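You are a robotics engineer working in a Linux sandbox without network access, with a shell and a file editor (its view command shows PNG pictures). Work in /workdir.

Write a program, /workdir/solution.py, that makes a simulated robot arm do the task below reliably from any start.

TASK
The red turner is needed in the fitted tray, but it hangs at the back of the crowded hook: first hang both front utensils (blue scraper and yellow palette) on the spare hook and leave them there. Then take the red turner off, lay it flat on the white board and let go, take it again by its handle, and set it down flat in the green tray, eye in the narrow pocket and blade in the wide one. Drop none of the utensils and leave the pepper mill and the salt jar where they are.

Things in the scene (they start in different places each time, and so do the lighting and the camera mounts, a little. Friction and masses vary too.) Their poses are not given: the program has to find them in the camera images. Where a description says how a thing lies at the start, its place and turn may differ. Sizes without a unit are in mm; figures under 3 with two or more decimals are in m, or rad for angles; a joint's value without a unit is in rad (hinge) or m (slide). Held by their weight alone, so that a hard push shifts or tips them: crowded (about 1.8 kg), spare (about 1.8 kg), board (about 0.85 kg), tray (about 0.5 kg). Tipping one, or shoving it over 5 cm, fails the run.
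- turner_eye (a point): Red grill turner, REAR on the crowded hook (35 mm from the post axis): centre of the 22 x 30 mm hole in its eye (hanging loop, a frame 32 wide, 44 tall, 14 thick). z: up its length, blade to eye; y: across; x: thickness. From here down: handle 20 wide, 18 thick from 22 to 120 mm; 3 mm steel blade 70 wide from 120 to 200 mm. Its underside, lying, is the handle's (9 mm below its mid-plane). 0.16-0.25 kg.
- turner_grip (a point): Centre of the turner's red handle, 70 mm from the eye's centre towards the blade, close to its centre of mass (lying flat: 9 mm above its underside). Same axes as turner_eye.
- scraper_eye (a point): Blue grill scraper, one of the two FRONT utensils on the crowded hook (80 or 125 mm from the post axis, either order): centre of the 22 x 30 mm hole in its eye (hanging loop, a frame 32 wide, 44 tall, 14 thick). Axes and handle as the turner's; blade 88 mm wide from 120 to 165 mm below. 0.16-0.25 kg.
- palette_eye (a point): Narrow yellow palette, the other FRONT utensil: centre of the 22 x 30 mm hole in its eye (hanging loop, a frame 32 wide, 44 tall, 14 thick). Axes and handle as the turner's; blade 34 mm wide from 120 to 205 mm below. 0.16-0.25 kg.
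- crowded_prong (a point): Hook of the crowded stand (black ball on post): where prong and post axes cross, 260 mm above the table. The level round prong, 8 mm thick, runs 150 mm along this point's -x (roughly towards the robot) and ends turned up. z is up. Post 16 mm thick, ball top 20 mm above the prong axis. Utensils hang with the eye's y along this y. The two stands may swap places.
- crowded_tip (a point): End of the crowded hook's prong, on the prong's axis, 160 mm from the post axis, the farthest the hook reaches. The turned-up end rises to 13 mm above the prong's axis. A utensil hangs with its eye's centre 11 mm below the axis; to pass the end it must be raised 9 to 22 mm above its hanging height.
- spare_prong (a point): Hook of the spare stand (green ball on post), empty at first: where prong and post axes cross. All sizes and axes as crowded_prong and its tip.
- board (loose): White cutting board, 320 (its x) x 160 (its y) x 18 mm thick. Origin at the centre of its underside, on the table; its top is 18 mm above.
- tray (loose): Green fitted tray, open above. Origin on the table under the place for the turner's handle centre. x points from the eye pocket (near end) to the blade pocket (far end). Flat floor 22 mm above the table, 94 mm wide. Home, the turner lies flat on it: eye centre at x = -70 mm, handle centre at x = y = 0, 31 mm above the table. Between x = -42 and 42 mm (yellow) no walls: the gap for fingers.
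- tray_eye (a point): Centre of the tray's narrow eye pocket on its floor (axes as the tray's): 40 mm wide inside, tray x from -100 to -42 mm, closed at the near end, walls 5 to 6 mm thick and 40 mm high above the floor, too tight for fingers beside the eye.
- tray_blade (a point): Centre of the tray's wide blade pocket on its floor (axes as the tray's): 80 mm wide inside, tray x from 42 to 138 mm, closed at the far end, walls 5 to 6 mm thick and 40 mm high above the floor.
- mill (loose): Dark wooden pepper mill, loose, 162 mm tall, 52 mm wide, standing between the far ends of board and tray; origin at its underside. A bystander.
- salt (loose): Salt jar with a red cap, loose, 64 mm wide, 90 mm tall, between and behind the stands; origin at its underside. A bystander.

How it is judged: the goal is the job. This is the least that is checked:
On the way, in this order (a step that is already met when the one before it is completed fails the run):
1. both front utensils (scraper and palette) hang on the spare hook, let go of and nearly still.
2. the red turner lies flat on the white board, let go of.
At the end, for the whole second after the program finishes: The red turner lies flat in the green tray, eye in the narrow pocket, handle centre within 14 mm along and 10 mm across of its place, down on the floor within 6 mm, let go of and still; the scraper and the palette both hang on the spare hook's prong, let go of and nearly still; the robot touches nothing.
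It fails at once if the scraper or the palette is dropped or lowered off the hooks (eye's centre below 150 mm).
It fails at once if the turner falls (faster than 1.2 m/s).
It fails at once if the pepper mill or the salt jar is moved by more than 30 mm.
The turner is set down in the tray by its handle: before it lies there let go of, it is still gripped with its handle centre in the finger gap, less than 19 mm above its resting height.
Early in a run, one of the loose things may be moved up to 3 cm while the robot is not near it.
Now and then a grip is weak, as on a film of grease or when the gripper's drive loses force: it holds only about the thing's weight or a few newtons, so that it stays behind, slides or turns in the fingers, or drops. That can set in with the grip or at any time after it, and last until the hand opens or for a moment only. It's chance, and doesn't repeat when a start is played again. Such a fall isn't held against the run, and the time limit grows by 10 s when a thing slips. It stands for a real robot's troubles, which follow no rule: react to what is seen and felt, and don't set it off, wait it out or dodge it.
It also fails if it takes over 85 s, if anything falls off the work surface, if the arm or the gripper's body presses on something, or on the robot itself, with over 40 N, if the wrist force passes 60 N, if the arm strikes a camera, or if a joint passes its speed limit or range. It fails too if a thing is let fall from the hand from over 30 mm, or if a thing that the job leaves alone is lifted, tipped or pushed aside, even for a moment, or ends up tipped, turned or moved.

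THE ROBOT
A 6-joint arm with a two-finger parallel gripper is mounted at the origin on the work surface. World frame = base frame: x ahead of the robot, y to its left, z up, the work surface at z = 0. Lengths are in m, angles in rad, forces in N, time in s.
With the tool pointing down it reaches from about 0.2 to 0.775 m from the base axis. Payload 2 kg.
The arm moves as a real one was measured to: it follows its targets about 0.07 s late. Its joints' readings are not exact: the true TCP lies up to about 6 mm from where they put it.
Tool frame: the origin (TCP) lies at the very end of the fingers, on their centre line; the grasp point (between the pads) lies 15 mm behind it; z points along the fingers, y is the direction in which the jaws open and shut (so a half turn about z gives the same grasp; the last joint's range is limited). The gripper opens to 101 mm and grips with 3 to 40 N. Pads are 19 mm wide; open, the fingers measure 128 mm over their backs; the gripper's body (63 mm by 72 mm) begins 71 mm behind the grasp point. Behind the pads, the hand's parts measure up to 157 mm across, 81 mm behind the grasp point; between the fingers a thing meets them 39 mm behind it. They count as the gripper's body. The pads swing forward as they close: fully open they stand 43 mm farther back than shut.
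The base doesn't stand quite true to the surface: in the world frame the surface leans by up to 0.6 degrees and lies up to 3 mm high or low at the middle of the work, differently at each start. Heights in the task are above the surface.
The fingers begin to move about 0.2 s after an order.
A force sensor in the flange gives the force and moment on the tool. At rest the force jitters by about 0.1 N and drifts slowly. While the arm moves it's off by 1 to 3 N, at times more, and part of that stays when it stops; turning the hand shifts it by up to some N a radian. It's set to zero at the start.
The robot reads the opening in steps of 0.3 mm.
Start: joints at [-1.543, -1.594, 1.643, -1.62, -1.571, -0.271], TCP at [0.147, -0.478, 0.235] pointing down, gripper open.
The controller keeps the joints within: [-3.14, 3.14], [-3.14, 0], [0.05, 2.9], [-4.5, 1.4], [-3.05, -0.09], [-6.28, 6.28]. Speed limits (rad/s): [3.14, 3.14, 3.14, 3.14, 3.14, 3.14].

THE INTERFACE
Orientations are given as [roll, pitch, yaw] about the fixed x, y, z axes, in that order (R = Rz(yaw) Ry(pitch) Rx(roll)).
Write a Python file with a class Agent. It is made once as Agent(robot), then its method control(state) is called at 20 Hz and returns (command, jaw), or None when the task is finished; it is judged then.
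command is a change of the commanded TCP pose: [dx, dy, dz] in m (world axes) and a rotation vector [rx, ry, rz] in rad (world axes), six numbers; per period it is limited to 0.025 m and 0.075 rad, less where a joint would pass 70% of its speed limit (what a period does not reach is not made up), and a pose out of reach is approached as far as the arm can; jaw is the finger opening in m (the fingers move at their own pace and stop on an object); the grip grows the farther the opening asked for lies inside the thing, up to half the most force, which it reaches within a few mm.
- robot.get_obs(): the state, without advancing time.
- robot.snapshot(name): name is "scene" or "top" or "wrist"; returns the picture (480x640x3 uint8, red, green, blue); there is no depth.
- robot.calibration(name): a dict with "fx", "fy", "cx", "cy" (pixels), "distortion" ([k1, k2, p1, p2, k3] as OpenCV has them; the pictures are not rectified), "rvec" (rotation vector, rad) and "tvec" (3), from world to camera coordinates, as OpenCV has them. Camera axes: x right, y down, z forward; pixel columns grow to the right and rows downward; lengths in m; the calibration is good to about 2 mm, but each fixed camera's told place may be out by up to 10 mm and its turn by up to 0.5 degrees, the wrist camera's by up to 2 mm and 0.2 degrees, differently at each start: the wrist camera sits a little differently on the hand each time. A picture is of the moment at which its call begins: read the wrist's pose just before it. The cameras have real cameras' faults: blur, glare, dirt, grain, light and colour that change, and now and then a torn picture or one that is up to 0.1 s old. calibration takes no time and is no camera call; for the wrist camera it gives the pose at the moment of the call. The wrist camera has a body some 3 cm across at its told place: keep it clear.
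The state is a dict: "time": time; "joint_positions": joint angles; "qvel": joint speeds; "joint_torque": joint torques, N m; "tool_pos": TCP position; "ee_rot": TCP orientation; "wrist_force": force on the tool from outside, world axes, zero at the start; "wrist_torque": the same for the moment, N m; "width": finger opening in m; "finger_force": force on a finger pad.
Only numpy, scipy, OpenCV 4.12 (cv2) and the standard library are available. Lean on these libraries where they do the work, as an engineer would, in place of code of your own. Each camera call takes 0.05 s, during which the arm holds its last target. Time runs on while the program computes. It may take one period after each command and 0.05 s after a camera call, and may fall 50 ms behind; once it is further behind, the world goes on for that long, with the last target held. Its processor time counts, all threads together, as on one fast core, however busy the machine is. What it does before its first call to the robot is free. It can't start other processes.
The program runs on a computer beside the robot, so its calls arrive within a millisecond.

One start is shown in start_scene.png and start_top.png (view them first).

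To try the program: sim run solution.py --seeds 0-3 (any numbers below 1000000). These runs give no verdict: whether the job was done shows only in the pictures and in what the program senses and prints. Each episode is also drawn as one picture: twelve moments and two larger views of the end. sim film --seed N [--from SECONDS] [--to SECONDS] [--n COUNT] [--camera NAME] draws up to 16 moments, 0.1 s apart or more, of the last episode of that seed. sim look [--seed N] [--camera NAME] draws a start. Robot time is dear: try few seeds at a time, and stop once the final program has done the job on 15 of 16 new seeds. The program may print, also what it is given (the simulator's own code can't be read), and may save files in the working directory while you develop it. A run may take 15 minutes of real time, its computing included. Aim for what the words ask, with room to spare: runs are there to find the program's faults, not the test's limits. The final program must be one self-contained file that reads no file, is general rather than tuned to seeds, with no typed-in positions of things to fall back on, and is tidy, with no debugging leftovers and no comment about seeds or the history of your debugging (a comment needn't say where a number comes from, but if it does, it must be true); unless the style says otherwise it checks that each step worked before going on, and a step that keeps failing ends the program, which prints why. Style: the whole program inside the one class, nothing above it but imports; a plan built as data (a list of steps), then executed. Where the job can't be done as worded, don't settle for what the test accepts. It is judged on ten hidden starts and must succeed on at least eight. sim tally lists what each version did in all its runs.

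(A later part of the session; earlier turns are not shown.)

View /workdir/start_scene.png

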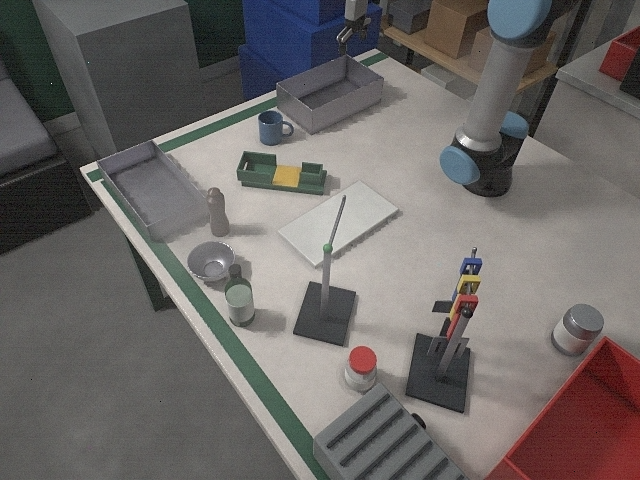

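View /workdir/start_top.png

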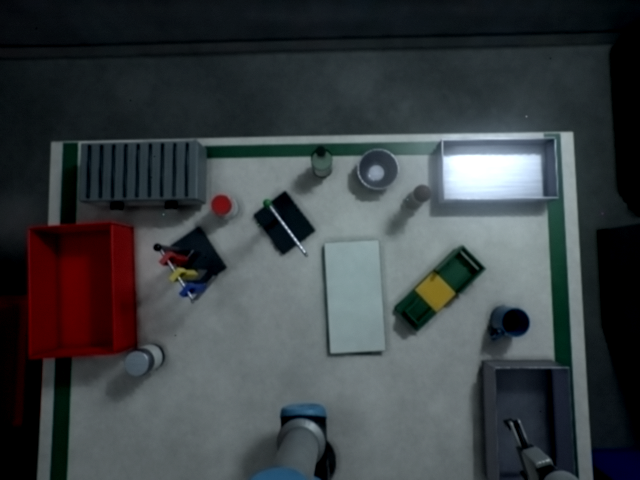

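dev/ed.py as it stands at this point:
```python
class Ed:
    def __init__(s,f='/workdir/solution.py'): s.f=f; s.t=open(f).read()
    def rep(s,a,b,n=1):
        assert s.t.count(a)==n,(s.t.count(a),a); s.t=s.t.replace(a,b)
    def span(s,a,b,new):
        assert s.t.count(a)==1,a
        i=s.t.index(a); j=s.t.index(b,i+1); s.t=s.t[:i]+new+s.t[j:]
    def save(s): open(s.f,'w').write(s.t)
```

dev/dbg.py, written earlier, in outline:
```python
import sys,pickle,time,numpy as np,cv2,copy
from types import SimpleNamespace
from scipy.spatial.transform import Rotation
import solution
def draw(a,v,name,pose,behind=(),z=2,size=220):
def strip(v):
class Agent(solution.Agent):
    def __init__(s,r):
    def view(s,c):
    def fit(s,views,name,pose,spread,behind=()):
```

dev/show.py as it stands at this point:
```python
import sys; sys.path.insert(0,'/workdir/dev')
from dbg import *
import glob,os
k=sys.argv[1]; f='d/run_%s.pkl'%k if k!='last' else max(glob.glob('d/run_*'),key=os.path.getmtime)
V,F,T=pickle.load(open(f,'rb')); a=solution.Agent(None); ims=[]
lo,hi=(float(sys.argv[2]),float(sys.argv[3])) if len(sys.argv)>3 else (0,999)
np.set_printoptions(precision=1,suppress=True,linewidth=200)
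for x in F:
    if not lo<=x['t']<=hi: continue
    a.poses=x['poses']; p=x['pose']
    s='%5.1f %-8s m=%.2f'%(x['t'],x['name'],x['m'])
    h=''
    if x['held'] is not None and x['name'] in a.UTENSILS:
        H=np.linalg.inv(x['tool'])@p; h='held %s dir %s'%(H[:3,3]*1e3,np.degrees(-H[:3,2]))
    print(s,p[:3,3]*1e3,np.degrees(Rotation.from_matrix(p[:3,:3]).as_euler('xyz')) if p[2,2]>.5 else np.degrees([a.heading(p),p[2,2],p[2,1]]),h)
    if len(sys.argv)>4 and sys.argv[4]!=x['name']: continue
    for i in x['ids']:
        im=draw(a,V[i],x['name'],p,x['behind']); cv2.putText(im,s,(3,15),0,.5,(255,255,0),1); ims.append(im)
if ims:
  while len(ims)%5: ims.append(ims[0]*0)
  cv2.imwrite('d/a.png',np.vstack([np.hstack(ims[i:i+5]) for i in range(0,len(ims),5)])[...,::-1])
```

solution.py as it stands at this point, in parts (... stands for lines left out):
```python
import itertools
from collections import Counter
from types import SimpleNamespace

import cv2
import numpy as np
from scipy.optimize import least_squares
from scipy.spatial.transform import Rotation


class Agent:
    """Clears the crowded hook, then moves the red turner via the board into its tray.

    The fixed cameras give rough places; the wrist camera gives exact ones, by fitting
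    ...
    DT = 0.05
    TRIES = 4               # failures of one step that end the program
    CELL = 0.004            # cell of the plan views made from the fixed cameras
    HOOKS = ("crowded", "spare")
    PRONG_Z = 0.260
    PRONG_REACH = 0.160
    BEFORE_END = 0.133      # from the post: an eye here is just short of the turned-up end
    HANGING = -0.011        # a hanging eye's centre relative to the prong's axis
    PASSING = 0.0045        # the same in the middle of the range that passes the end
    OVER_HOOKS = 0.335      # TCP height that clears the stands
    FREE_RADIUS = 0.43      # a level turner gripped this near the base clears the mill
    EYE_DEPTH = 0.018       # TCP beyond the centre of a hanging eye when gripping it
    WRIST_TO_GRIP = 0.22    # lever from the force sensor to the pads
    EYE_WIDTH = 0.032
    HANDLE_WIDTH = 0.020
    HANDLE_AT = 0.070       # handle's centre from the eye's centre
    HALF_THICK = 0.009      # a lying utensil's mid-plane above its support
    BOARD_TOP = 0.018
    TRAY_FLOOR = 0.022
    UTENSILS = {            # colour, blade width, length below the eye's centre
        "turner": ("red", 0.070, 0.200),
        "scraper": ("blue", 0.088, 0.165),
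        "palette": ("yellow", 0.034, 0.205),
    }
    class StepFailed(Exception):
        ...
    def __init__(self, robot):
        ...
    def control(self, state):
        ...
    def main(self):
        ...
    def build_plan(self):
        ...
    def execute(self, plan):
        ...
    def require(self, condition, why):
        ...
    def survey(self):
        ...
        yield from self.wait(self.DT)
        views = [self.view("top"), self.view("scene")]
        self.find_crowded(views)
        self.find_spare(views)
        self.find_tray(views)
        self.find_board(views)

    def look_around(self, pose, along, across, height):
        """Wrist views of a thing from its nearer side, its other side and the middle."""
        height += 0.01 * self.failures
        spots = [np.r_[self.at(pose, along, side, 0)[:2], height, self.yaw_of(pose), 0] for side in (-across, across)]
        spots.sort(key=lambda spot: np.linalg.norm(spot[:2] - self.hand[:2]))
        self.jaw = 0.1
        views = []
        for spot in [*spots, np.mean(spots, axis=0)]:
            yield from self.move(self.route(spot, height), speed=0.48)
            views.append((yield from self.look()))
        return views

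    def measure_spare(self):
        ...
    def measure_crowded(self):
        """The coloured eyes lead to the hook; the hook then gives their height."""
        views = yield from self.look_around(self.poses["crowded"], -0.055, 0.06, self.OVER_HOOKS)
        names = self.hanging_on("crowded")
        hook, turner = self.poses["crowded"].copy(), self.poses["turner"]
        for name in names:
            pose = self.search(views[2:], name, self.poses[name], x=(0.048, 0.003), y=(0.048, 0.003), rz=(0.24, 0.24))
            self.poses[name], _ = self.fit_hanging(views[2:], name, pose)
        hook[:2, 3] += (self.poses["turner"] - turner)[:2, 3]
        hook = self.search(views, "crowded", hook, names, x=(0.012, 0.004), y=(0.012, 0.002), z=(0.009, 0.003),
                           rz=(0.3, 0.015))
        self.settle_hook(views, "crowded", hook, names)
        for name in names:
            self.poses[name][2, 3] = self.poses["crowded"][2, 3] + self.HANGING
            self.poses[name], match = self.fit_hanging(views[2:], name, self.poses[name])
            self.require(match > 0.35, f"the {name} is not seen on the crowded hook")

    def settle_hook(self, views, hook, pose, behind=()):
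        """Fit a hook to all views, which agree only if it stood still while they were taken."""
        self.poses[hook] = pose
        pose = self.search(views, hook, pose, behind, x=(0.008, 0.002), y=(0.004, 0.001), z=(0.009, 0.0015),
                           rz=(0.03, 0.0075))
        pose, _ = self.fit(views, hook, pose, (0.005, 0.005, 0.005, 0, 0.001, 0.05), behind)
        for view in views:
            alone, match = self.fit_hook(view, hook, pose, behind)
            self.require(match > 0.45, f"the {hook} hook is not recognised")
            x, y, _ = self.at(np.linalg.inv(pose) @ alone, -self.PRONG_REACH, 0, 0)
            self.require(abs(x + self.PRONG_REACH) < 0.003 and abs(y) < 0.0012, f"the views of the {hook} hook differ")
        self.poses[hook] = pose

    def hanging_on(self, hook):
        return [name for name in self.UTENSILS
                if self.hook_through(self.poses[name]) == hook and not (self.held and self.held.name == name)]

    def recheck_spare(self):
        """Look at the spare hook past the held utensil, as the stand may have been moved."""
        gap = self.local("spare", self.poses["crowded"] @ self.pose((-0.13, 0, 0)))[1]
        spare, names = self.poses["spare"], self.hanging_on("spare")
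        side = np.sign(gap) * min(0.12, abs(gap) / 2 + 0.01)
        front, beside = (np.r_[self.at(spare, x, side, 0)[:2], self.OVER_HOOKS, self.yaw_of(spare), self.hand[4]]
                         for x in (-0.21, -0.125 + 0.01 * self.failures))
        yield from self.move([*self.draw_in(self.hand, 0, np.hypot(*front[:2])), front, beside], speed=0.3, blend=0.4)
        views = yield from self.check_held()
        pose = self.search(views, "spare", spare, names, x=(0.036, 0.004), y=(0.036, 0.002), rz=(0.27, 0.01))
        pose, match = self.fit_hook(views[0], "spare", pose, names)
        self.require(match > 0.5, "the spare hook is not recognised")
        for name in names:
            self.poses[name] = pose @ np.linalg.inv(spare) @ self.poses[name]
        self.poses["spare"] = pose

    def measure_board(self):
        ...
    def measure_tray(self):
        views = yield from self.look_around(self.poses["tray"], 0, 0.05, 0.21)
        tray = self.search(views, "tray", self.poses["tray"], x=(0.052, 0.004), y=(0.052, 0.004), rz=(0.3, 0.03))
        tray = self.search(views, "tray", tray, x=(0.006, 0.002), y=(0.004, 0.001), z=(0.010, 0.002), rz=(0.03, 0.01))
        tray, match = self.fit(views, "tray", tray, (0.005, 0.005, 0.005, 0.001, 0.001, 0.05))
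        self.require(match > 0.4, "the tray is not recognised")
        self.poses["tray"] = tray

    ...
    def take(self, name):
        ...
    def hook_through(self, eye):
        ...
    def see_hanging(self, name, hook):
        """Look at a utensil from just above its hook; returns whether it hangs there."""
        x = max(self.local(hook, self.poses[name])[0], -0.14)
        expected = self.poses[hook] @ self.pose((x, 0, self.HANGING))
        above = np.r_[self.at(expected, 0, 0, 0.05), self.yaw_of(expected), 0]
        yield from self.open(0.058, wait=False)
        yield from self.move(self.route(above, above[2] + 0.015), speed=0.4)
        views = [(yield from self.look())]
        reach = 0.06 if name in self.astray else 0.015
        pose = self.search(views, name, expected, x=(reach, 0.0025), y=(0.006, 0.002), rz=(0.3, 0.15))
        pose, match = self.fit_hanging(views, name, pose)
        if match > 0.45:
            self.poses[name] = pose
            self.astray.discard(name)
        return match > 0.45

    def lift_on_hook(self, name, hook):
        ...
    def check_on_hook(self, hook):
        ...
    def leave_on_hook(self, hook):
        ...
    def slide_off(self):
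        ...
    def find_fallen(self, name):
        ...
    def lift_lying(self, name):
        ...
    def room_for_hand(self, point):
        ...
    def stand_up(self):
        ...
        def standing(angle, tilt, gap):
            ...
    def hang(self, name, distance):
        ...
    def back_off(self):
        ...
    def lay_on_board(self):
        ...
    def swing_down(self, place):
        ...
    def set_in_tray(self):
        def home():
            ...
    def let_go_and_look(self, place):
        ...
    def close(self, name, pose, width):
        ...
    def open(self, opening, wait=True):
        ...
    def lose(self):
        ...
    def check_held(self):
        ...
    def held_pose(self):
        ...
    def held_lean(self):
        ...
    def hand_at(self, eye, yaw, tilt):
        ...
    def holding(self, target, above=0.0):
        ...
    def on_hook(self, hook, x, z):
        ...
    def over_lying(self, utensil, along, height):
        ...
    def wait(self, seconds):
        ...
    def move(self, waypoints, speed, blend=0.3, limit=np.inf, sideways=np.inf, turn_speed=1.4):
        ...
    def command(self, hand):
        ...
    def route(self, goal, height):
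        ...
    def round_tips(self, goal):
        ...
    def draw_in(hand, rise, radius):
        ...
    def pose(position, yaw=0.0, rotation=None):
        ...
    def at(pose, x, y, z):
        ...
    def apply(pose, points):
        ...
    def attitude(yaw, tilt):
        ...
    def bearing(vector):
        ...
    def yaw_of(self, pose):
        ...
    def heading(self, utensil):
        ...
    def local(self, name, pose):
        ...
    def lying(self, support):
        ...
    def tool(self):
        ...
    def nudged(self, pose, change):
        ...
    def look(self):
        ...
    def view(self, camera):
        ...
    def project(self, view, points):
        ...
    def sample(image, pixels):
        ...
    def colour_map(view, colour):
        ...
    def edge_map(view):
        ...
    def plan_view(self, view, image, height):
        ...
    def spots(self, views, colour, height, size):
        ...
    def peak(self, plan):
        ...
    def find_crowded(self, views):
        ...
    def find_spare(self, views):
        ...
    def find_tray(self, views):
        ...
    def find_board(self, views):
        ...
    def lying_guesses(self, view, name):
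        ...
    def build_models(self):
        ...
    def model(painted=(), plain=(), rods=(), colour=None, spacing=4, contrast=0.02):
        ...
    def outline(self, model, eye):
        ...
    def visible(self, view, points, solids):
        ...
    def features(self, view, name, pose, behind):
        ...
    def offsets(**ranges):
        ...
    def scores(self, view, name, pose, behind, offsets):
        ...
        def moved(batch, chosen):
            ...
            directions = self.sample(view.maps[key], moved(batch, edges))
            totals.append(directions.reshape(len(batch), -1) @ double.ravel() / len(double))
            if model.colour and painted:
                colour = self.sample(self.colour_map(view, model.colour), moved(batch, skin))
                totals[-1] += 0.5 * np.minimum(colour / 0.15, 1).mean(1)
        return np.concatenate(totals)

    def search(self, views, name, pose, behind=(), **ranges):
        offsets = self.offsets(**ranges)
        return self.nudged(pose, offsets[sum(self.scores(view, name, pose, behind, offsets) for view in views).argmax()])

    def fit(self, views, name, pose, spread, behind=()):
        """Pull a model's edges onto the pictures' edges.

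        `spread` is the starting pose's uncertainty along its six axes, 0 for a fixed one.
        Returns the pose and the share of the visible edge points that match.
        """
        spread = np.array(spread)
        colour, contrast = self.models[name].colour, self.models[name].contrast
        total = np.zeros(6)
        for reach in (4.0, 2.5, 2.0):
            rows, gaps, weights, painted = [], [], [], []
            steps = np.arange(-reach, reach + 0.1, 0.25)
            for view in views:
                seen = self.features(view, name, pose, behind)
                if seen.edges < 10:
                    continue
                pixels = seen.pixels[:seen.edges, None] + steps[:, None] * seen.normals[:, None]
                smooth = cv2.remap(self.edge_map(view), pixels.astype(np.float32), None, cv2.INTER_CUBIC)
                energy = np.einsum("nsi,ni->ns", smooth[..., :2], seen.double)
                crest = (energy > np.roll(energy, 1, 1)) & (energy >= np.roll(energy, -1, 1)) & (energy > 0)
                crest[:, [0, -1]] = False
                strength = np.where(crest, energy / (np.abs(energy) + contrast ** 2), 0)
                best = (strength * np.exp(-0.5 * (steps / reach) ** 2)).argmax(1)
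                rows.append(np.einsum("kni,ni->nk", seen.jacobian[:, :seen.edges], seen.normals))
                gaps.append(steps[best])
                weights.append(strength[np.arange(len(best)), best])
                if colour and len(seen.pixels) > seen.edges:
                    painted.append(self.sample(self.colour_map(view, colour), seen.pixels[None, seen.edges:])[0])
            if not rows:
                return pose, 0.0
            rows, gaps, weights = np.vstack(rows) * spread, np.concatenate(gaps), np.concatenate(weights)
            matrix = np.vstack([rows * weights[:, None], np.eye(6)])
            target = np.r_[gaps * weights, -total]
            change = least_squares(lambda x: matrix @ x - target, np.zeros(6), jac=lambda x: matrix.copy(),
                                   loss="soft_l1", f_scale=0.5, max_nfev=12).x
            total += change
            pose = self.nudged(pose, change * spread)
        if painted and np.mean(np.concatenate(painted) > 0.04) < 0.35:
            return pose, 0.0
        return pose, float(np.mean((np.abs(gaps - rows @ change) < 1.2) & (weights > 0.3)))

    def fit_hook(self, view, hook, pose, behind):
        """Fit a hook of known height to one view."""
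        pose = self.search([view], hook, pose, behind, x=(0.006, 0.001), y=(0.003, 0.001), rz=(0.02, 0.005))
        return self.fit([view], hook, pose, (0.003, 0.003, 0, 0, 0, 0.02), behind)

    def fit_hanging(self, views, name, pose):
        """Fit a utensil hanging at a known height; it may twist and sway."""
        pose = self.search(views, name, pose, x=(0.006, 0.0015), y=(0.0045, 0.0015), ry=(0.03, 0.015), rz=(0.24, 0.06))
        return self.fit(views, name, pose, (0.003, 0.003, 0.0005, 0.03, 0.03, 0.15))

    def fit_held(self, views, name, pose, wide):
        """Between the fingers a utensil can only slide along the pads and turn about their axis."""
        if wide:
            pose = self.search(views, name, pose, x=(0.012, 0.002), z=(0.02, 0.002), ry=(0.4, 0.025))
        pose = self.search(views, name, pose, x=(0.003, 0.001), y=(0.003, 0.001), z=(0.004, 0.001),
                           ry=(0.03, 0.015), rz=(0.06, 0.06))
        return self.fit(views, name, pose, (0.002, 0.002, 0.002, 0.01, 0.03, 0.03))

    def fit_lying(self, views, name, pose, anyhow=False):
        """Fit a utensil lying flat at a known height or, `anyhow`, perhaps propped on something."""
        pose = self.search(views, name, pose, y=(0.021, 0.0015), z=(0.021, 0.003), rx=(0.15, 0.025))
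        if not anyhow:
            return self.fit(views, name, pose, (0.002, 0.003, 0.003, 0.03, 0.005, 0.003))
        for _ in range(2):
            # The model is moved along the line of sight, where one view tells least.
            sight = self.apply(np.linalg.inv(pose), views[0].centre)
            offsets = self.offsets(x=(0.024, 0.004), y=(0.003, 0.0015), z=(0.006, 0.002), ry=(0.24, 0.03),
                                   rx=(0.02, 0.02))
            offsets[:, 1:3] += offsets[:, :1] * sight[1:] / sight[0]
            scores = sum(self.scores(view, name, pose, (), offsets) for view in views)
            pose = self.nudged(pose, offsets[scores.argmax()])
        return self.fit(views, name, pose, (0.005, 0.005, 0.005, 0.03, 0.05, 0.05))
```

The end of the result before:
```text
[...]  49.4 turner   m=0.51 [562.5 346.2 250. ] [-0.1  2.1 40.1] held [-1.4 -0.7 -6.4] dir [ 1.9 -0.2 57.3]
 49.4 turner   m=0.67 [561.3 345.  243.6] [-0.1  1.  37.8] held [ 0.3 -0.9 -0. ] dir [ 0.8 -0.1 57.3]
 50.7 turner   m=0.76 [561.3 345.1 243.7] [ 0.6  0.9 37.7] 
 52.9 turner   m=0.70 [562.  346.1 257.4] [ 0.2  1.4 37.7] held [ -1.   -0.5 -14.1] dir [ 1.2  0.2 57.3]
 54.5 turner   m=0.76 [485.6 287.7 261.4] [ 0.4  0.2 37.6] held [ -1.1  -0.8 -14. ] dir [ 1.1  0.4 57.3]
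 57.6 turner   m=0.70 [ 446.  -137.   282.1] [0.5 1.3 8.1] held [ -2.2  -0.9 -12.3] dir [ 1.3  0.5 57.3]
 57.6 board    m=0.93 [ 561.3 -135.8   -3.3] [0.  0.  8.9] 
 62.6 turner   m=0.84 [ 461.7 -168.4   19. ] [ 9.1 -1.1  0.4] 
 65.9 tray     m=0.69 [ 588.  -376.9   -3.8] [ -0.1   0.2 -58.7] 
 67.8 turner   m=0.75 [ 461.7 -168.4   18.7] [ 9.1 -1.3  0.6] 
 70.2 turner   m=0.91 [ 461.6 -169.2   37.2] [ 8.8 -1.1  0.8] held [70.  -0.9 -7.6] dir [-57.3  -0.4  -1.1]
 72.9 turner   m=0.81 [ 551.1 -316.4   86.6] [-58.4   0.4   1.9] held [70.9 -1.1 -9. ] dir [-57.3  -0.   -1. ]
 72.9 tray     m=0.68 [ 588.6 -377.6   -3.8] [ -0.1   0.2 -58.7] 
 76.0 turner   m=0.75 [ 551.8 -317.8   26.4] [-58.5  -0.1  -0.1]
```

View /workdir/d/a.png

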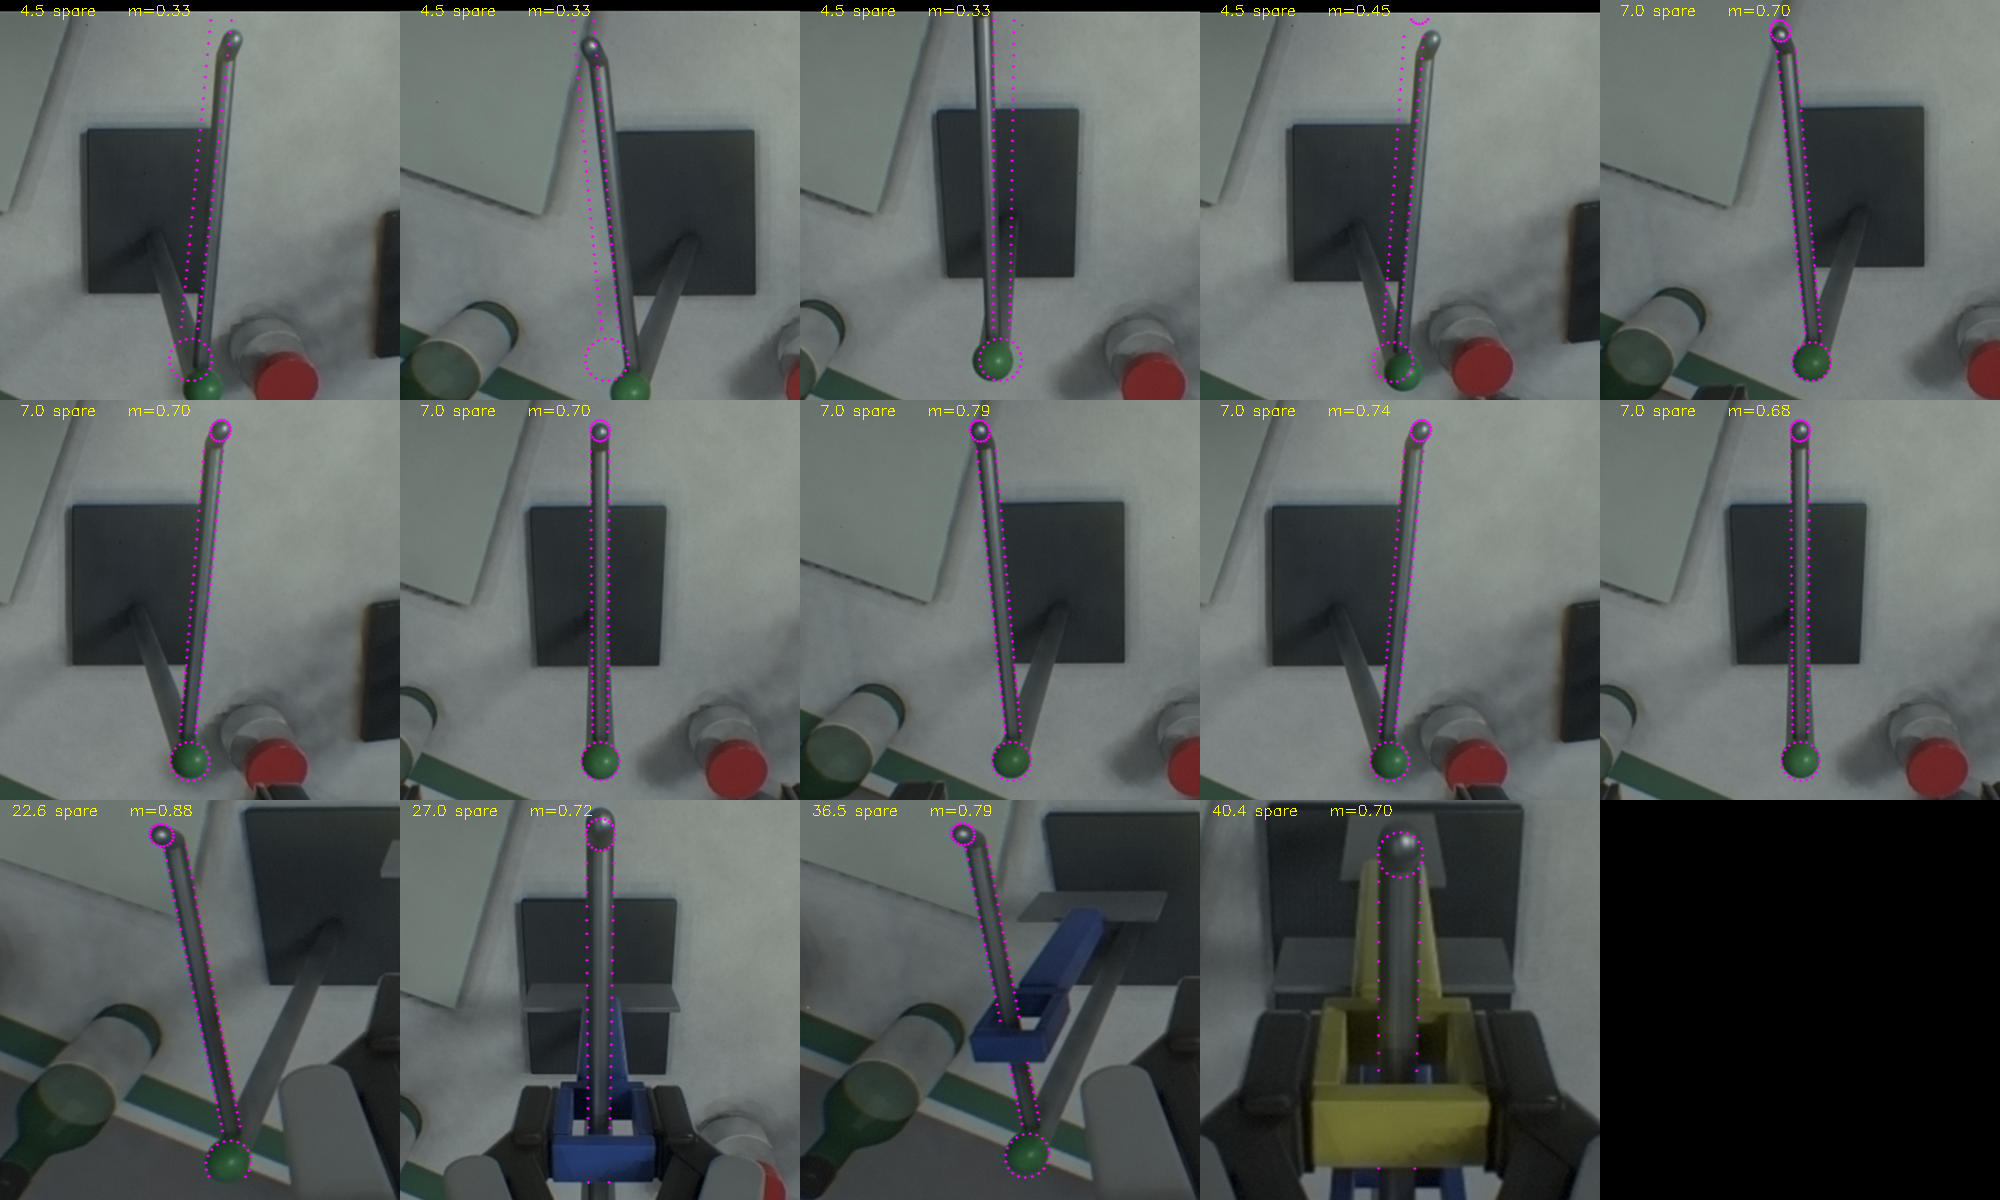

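```bash
cd /workdir; python3 - <<'E'
import sys; sys.path.insert(0,'dev')
from ed import Ed
e=Ed()
e.span('    def search(','    def fit(','''    def search(self, views, name, pose, behind=(), **ranges):
        """The best pose on a grid of changes, looked at more finely round its best cells."""
        def score(offsets):
            return sum(self.scores(view, name, pose, behind, offsets) for view in views)

        coarse = self.offsets(**ranges)
        thirds = self.offsets(**{key: (step / 3, step / 3) for key, (_, step) in ranges.items()})
        best = coarse[np.argsort(-score(coarse))[:2 + len(coarse) // 100][:40]]
        fine = (best[:, None] + thirds).reshape(-1, 6)
        return self.nudged(pose, fine[score(fine).argmax()])

''')
e.span('            matrix = np.vstack([rows *','            total += change','''            # Neighbouring points err alike, so all of them together count as a few dozen.
            trust = weights * np.sqrt(min(1, 40 * len(views) / len(gaps)))
            change = np.zeros(6)
            for _ in range(5):
                scale = trust / np.hypot(0.7, gaps - rows @ change)
                change = np.linalg.lstsq(np.vstack([rows * scale[:, None], np.eye(6)]), np.r_[gaps * scale, -total],
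                                         rcond=None)[0]
''')
e.rep('from scipy.optimize import least_squares\n','')
e.span('        """The coloured eyes lead','    def settle_hook','''        """The red eye leads to the hook, and the hook to the other eyes."""
        views = yield from self.look_around(self.poses["crowded"], -0.055, 0.06, self.OVER_HOOKS)
        names = self.hanging_on("crowded")
        hook = self.poses["crowded"].copy()
        hook[2, 3] = self.poses["spare"][2, 3]
        self.move_hook("crowded", hook)
        turner = self.search(views[2:], "turner", self.poses["turner"], names[1:],
                             x=(0.048, 0.002), y=(0.048, 0.002), rz=(0.3, 0.15))
        self.move_hook("crowded", self.pose((turner - self.poses["turner"])[:3, 3]) @ hook)
        hook = self.search(views, "crowded", self.poses["crowded"], names, x=(0.012, 0.004), y=(0.014, 0.002),
                           z=(0.003, 0.003), rz=(0.3, 0.015))
        self.settle_hook(views, "crowded", hook)
        for name in names:
            others = [other for other in names if other != name]
            pose, match = self.fit_hanging(views, name, self.poses[name], 0.01, others)
            self.require(match > 0.35, f"the {name} is not seen on the crowded hook")
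            self.poses[name] = pose

''')
e.span('    def settle_hook','    def recheck_spare','''    def settle_hook(self, views, hook, pose):
        """Fit a hook to all views, which agree only if it stood still while they were taken."""
        self.move_hook(hook, pose)
        behind = self.hanging_on(hook)
        pose = self.search(views, hook, pose, behind, x=(0.008, 0.002), y=(0.004, 0.001), z=(0.009, 0.0015),
                           rz=(0.03, 0.01))
        pose, _ = self.fit(views, hook, pose, (0.005, 0.005, 0.005, 0, 0.002, 0.05), behind)
        for view in views:
            alone, match = self.fit_hook(view, hook, pose, behind)
            self.require(match > 0.45, f"the {hook} hook is not recognised")
            x, y, _ = self.at(np.linalg.inv(pose) @ alone, -self.PRONG_REACH, 0, 0)
            self.require(abs(x + self.PRONG_REACH) < 0.004 and abs(y) < 0.0012, f"the views of the {hook} hook differ")
        self.move_hook(hook, pose)

    def move_hook(self, hook, pose):
        """Note a hook's new pose, and take along what hangs on it."""
        for name in self.hanging_on(hook):
            self.poses[name] = pose @ np.linalg.inv(self.poses[hook]) @ self.poses[name]
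        self.poses[hook] = pose

    def hanging_on(self, hook):
        """The utensils on a hook, from the post outwards."""
        names = [name for name in self.UTENSILS
                 if self.hook_through(self.poses[name]) == hook and not (self.held and self.held.name == name)]
        return sorted(names, key=lambda name: -self.local(hook, self.poses[name])[0])

''')
e.rep('''        for name in names:
            self.poses[name] = pose @ np.linalg.inv(spare) @ self.poses[name]
        self.poses["spare"] = pose
''','''        self.move_hook("spare", pose)
''')
e.rep('''        reach = 0.06 if name in self.astray else 0.015
        pose = self.search(views, name, expected, x=(reach, 0.0025), y=(0.006, 0.002), rz=(0.3, 0.15))
        pose, match = self.fit_hanging(views, name, pose)
''','''        pose, match = self.fit_hanging(views, name, expected, 0.06 if name in self.astray else 0.016)
''')
e.span('    def fit_hanging','    def fit_lying','''    def fit_hanging(self, views, name, pose, reach, behind=()):
        """Fit a utensil hanging at a known height within `reach` along the prong; it may twist and sway."""
        pose = self.search(views, name, pose, behind, x=(reach, 0.002), y=(0.006, 0.002), rz=(0.4, 0.1))
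        pose = self.search(views, name, pose, behind, x=(0.002, 0.001), y=(0.002, 0.001), ry=(0.02, 0.02), rz=(0.1, 0.05))
        return self.fit(views, name, pose, (0.003, 0.003, 0, 0.02, 0.02, 0.15), behind)

    def fit_held(self, views, name, pose, wide):
        """Between the fingers a utensil can only slide along the pads and turn about their axis.

        One view tells little of depth, so unless the search is `wide` it is taken to slide
        only along its length if it hangs, and only downwards if it is level.
        """
        hanging = pose[2, 2] > 0.7
        down = "z" if hanging else "x"
        if wide:
            pose = self.search(views, name, pose, x=(0.012, 0.002), z=(0.02, 0.002), ry=(0.5, 0.025))
        pose = self.search(views, name, pose, y=(0.003, 0.001), ry=(0.03, 0.015), rz=(0.06, 0.06), **{down: (0.006, 0.001)})
        spread = (0.0004, 0.002, 0.003) if hanging else (0.003, 0.002, 0.0004)
        return self.fit(views, name, pose, (*spread, 0.01, 0.03, 0.03))

''')
e.rep('''    def look_around(self, pose, along, across, height):
        """Wrist views of a thing from its nearer side, its other side and the middle."""''','''    def look_around(self, pose, along, across, height, count=3):
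        """Wrist views of a thing from its nearer side, its other side and the middle."""''')
e.rep('for spot in [*spots, np.mean(spots, axis=0)]:','for spot in [*spots, np.mean(spots, axis=0)][:count]:')
e.rep('0, 0.05, 0.21)','0, 0.05, 0.21, count=2)')
e.save()
E
cat > dev/replay.py <<'E'
import sys; sys.path.insert(0,'/workdir/dev')
from dbg import *
import glob
np.set_printoptions(precision=1,suppress=True,linewidth=200)
class A(solution.Agent):
    def look_around(s,*a,**k):
        return s.vs
        yield
def mk(V):
    a=A(None); a.find_crowded(V[:2]); a.find_spare(V[:2]); return a
def run(g):
    try:
        for _ in g: pass
        return 'ok'
    except A.StepFailed as w: return str(w)
for k in sys.argv[1:]:
    V,F,T=pickle.load(open(f'd/run_{k}.pkl','rb')); a=mk(V); c=dict(a.poses); seen=[]
    for x in F:
        if len(x['ids'])==3 and x['name'] in a.HOOKS and x['ids'] not in seen and x['t']<19:
            seen.append(x['ids']); a.vs=[V[i] for i in x['ids']]; h=x['name']
            if h=='crowded': a.poses.update({n:c[n] for n in ('crowded',*a.UTENSILS)})
            t0=time.process_time(); r=run(getattr(a,'measure_'+h)())
            print(k,'%.1f'%x['t'],h,r,a.poses[h][:3,3]*1e3,'%.1f'%np.degrees(a.yaw_of(a.poses[h])),[(a.local(h,a.poses[n])*1e3,round(float(np.degrees(a.yaw_of(a.poses[n])-a.yaw_of(a.poses[h]))))) for n in a.hanging_on(h)],'%.2fs'%(time.process_time()-t0))
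    held=None
    for x in F:
        if x['held'] is None: held=None
        elif x['name'] in a.UTENSILS:
            if held is None: held=x['held']; print(' grip',held[:3,3]*1e3)
            p,m=a.fit_held([V[x['ids'][0]]],x['name'],x['tool']@held,False); held=np.linalg.inv(x['tool'])@p
            print('  %.1f'%x['t'],x['name'],'%.2f'%m,held[:3,3]*1e3,np.degrees(-held[:3,2]))
E
OMP_NUM_THREADS=1 python3 dev/replay.py 63967 63200 | sed 's/array//g'
```

```text
63967 4.9 spare the views of the spare hook differ [564.2 324.7 260. ] 35.5 [] 0.13s
63967 7.4 spare ok [563.5 323.6 262.2] 35.5 [] 0.13s
63967 10.1 crowded ok [659.3  84.1 259.8] 25.8 [(([-33.7,   0.6, -11. ]), 15), (([-83.6,   0.8, -11. ]), 15), (([-124.9,    0.8,  -11. ]), 13)] 0.64s
63967 12.7 crowded ok [659.6  84.2 259.4] 25.8 [(([-33.4,   0.7, -11. ]), 15), (([-83.5,   0.7, -11. ]), 15), (([-124.5,    0.7,  -11. ]), 14)] 0.68s
63967 16.3 crowded the palette is not seen on the crowded hook [659.   83.8 260. ] 25.7 [(([-33. ,   0.7, -11. ]), 15), (([-83.3,   0.5, -11. ]), 15), (([-125.,    0.,  -11.]), 0)] 0.70s
 grip [  0.    0.1 -17.8]
  19.7 palette 0.79 [ -0.1   1.1 -17.9] [ 0.1 -0.1 57.3]
  22.3 palette 0.81 [ -0.1   1.2 -19.1] [ 0.2 -0.  57.3]
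  24.1 palette 0.83 [ -0.2   1.1 -18.3] [ 0.2 -0.  57.3]
  26.7 palette 0.68 [ -0.2   1.1 -18.3] [ 0.4 -0.1 57.3]
 grip [  0.    0.1 -17.9]
  32.1 scraper 0.70 [  0.1   1.2 -16.6] [ 0.4  0.1 57.3]
  33.2 scraper 0.77 [  0.    1.1 -16.4] [ 0.3  0.2 57.3]
  35.8 scraper 0.70 [ -0.1   1.4 -17.1] [ 0.4  0.3 57.3]
  37.5 scraper 0.76 [ -0.1   1.1 -16.8] [ 0.4  0.3 57.3]
  39.6 scraper 0.76 [ -0.1   1.1 -16.3] [ 0.4  0.1 57.3]
 grip [  0.    0.1 -17.8]
  45.0 turner 0.68 [  0.1   1.2 -15.3] [ 0.5  0.1 57.3]
  46.6 turner 0.74 [  0.2   1.2 -15.4] [ 0.4  0.2 57.3]
  49.2 turner 0.69 [  0.2   1.2 -15.3] [ 0.4  0.2 57.3]
 grip [70.2  0.1 -4.3]
  61.3 turner 0.87 [70.   1.2 -6.7] [-57.3   0.3  -1.3]
  63.6 turner 0.78 [70.7  1.1 -8.2] [-57.3   0.   -0.6]
63200 4.5 spare the views of the spare hook differ [660.9  66.8 260. ] 29.6 [] 0.12s
63200 7.0 spare ok [662.3  69.1 256.9] 29.7 [] 0.13s
63200 9.9 crowded ok [590.6 368.5 257.8] 37.5 [(([-38.5,   0.5, -11. ]), 14), (([-78.4,   0.6, -11. ]), 14), (([-124.8,    0.1,  -11. ]), 18)] 0.68s
63200 12.6 crowded ok [590.5 368.6 257.1] 37.6 [(([-38.5,   0.3, -11. ]), 14), (([-78.2,   0.6, -11. ]), 15), (([-124.7,    0.1,  -11. ]), 17)] 0.66s
63200 16.2 crowded ok [590.5 368.6 257.2] 37.6 [(([-38.3,   0.3, -11. ]), 14), (([-78.2,   0.6, -11. ]), 15), (([-124.6,    0.1,  -11. ]), 18)] 0.67s
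 grip [  0.1   0.1 -17.8]
  19.6 scraper 0.66 [  0.   -0.8 -18. ] [ 0.6  0.2 57.3]
  22.6 scraper 0.70 [ -0.1  -0.8 -19.2] [ 0.8  0.3 57.3]
  24.4 scraper 0.77 [ -0.2  -0.9 -17.4] [ 0.6  0.4 57.3]
  27.0 scraper 0.72 [ -0.3  -0.9 -18.9] [ 0.9  0.3 57.3]
 grip [  0.1   0.1 -17.8]
  32.5 palette 0.68 [  0.1  -0.8 -17.9] [ 0.6  0.3 57.3]
  33.6 palette 0.73 [ -0.   -0.8 -17.8] [ 0.5  0.3 57.3]
  36.5 palette 0.75 [ -0.1  -1.  -17.4] [-1.4  0.  57.3]
  38.3 palette 0.79 [ -0.3  -1.  -14.3] [-0.9  0.  57.3]
  40.4 palette 0.71 [ -0.4  -0.9 -14.1] [-0.6 -0.  57.3]
 grip [  0.1   0.  -17.8]
  49.4 turner 0.44 [ 0.1 -0.9 -9.5] [ 1.1 -0.1 57.3]
  49.4 turner 0.66 [ 0.2 -0.9 -2.2] [ 1.1 -0.  57.3]
 grip [  0.1   0.  -17.8]
  52.9 turner 0.70 [  0.1  -0.6 -15.6] [ 0.9  0.3 57.3]
  54.5 turner 0.75 [  0.   -0.8 -15.6] [ 0.9  0.4 57.3]
  57.6 turner 0.68 [ -0.   -0.8 -15.4] [ 0.9  0.4 57.3]
 grip [70.1  0.1 -3.8]
  70.2 turner 0.87 [70.  -0.9 -7.6] [-57.3  -0.3  -0.9]
  72.9 turner 0.84 [70.6 -1.1 -7.7] [-57.2   0.   -2.4]
```

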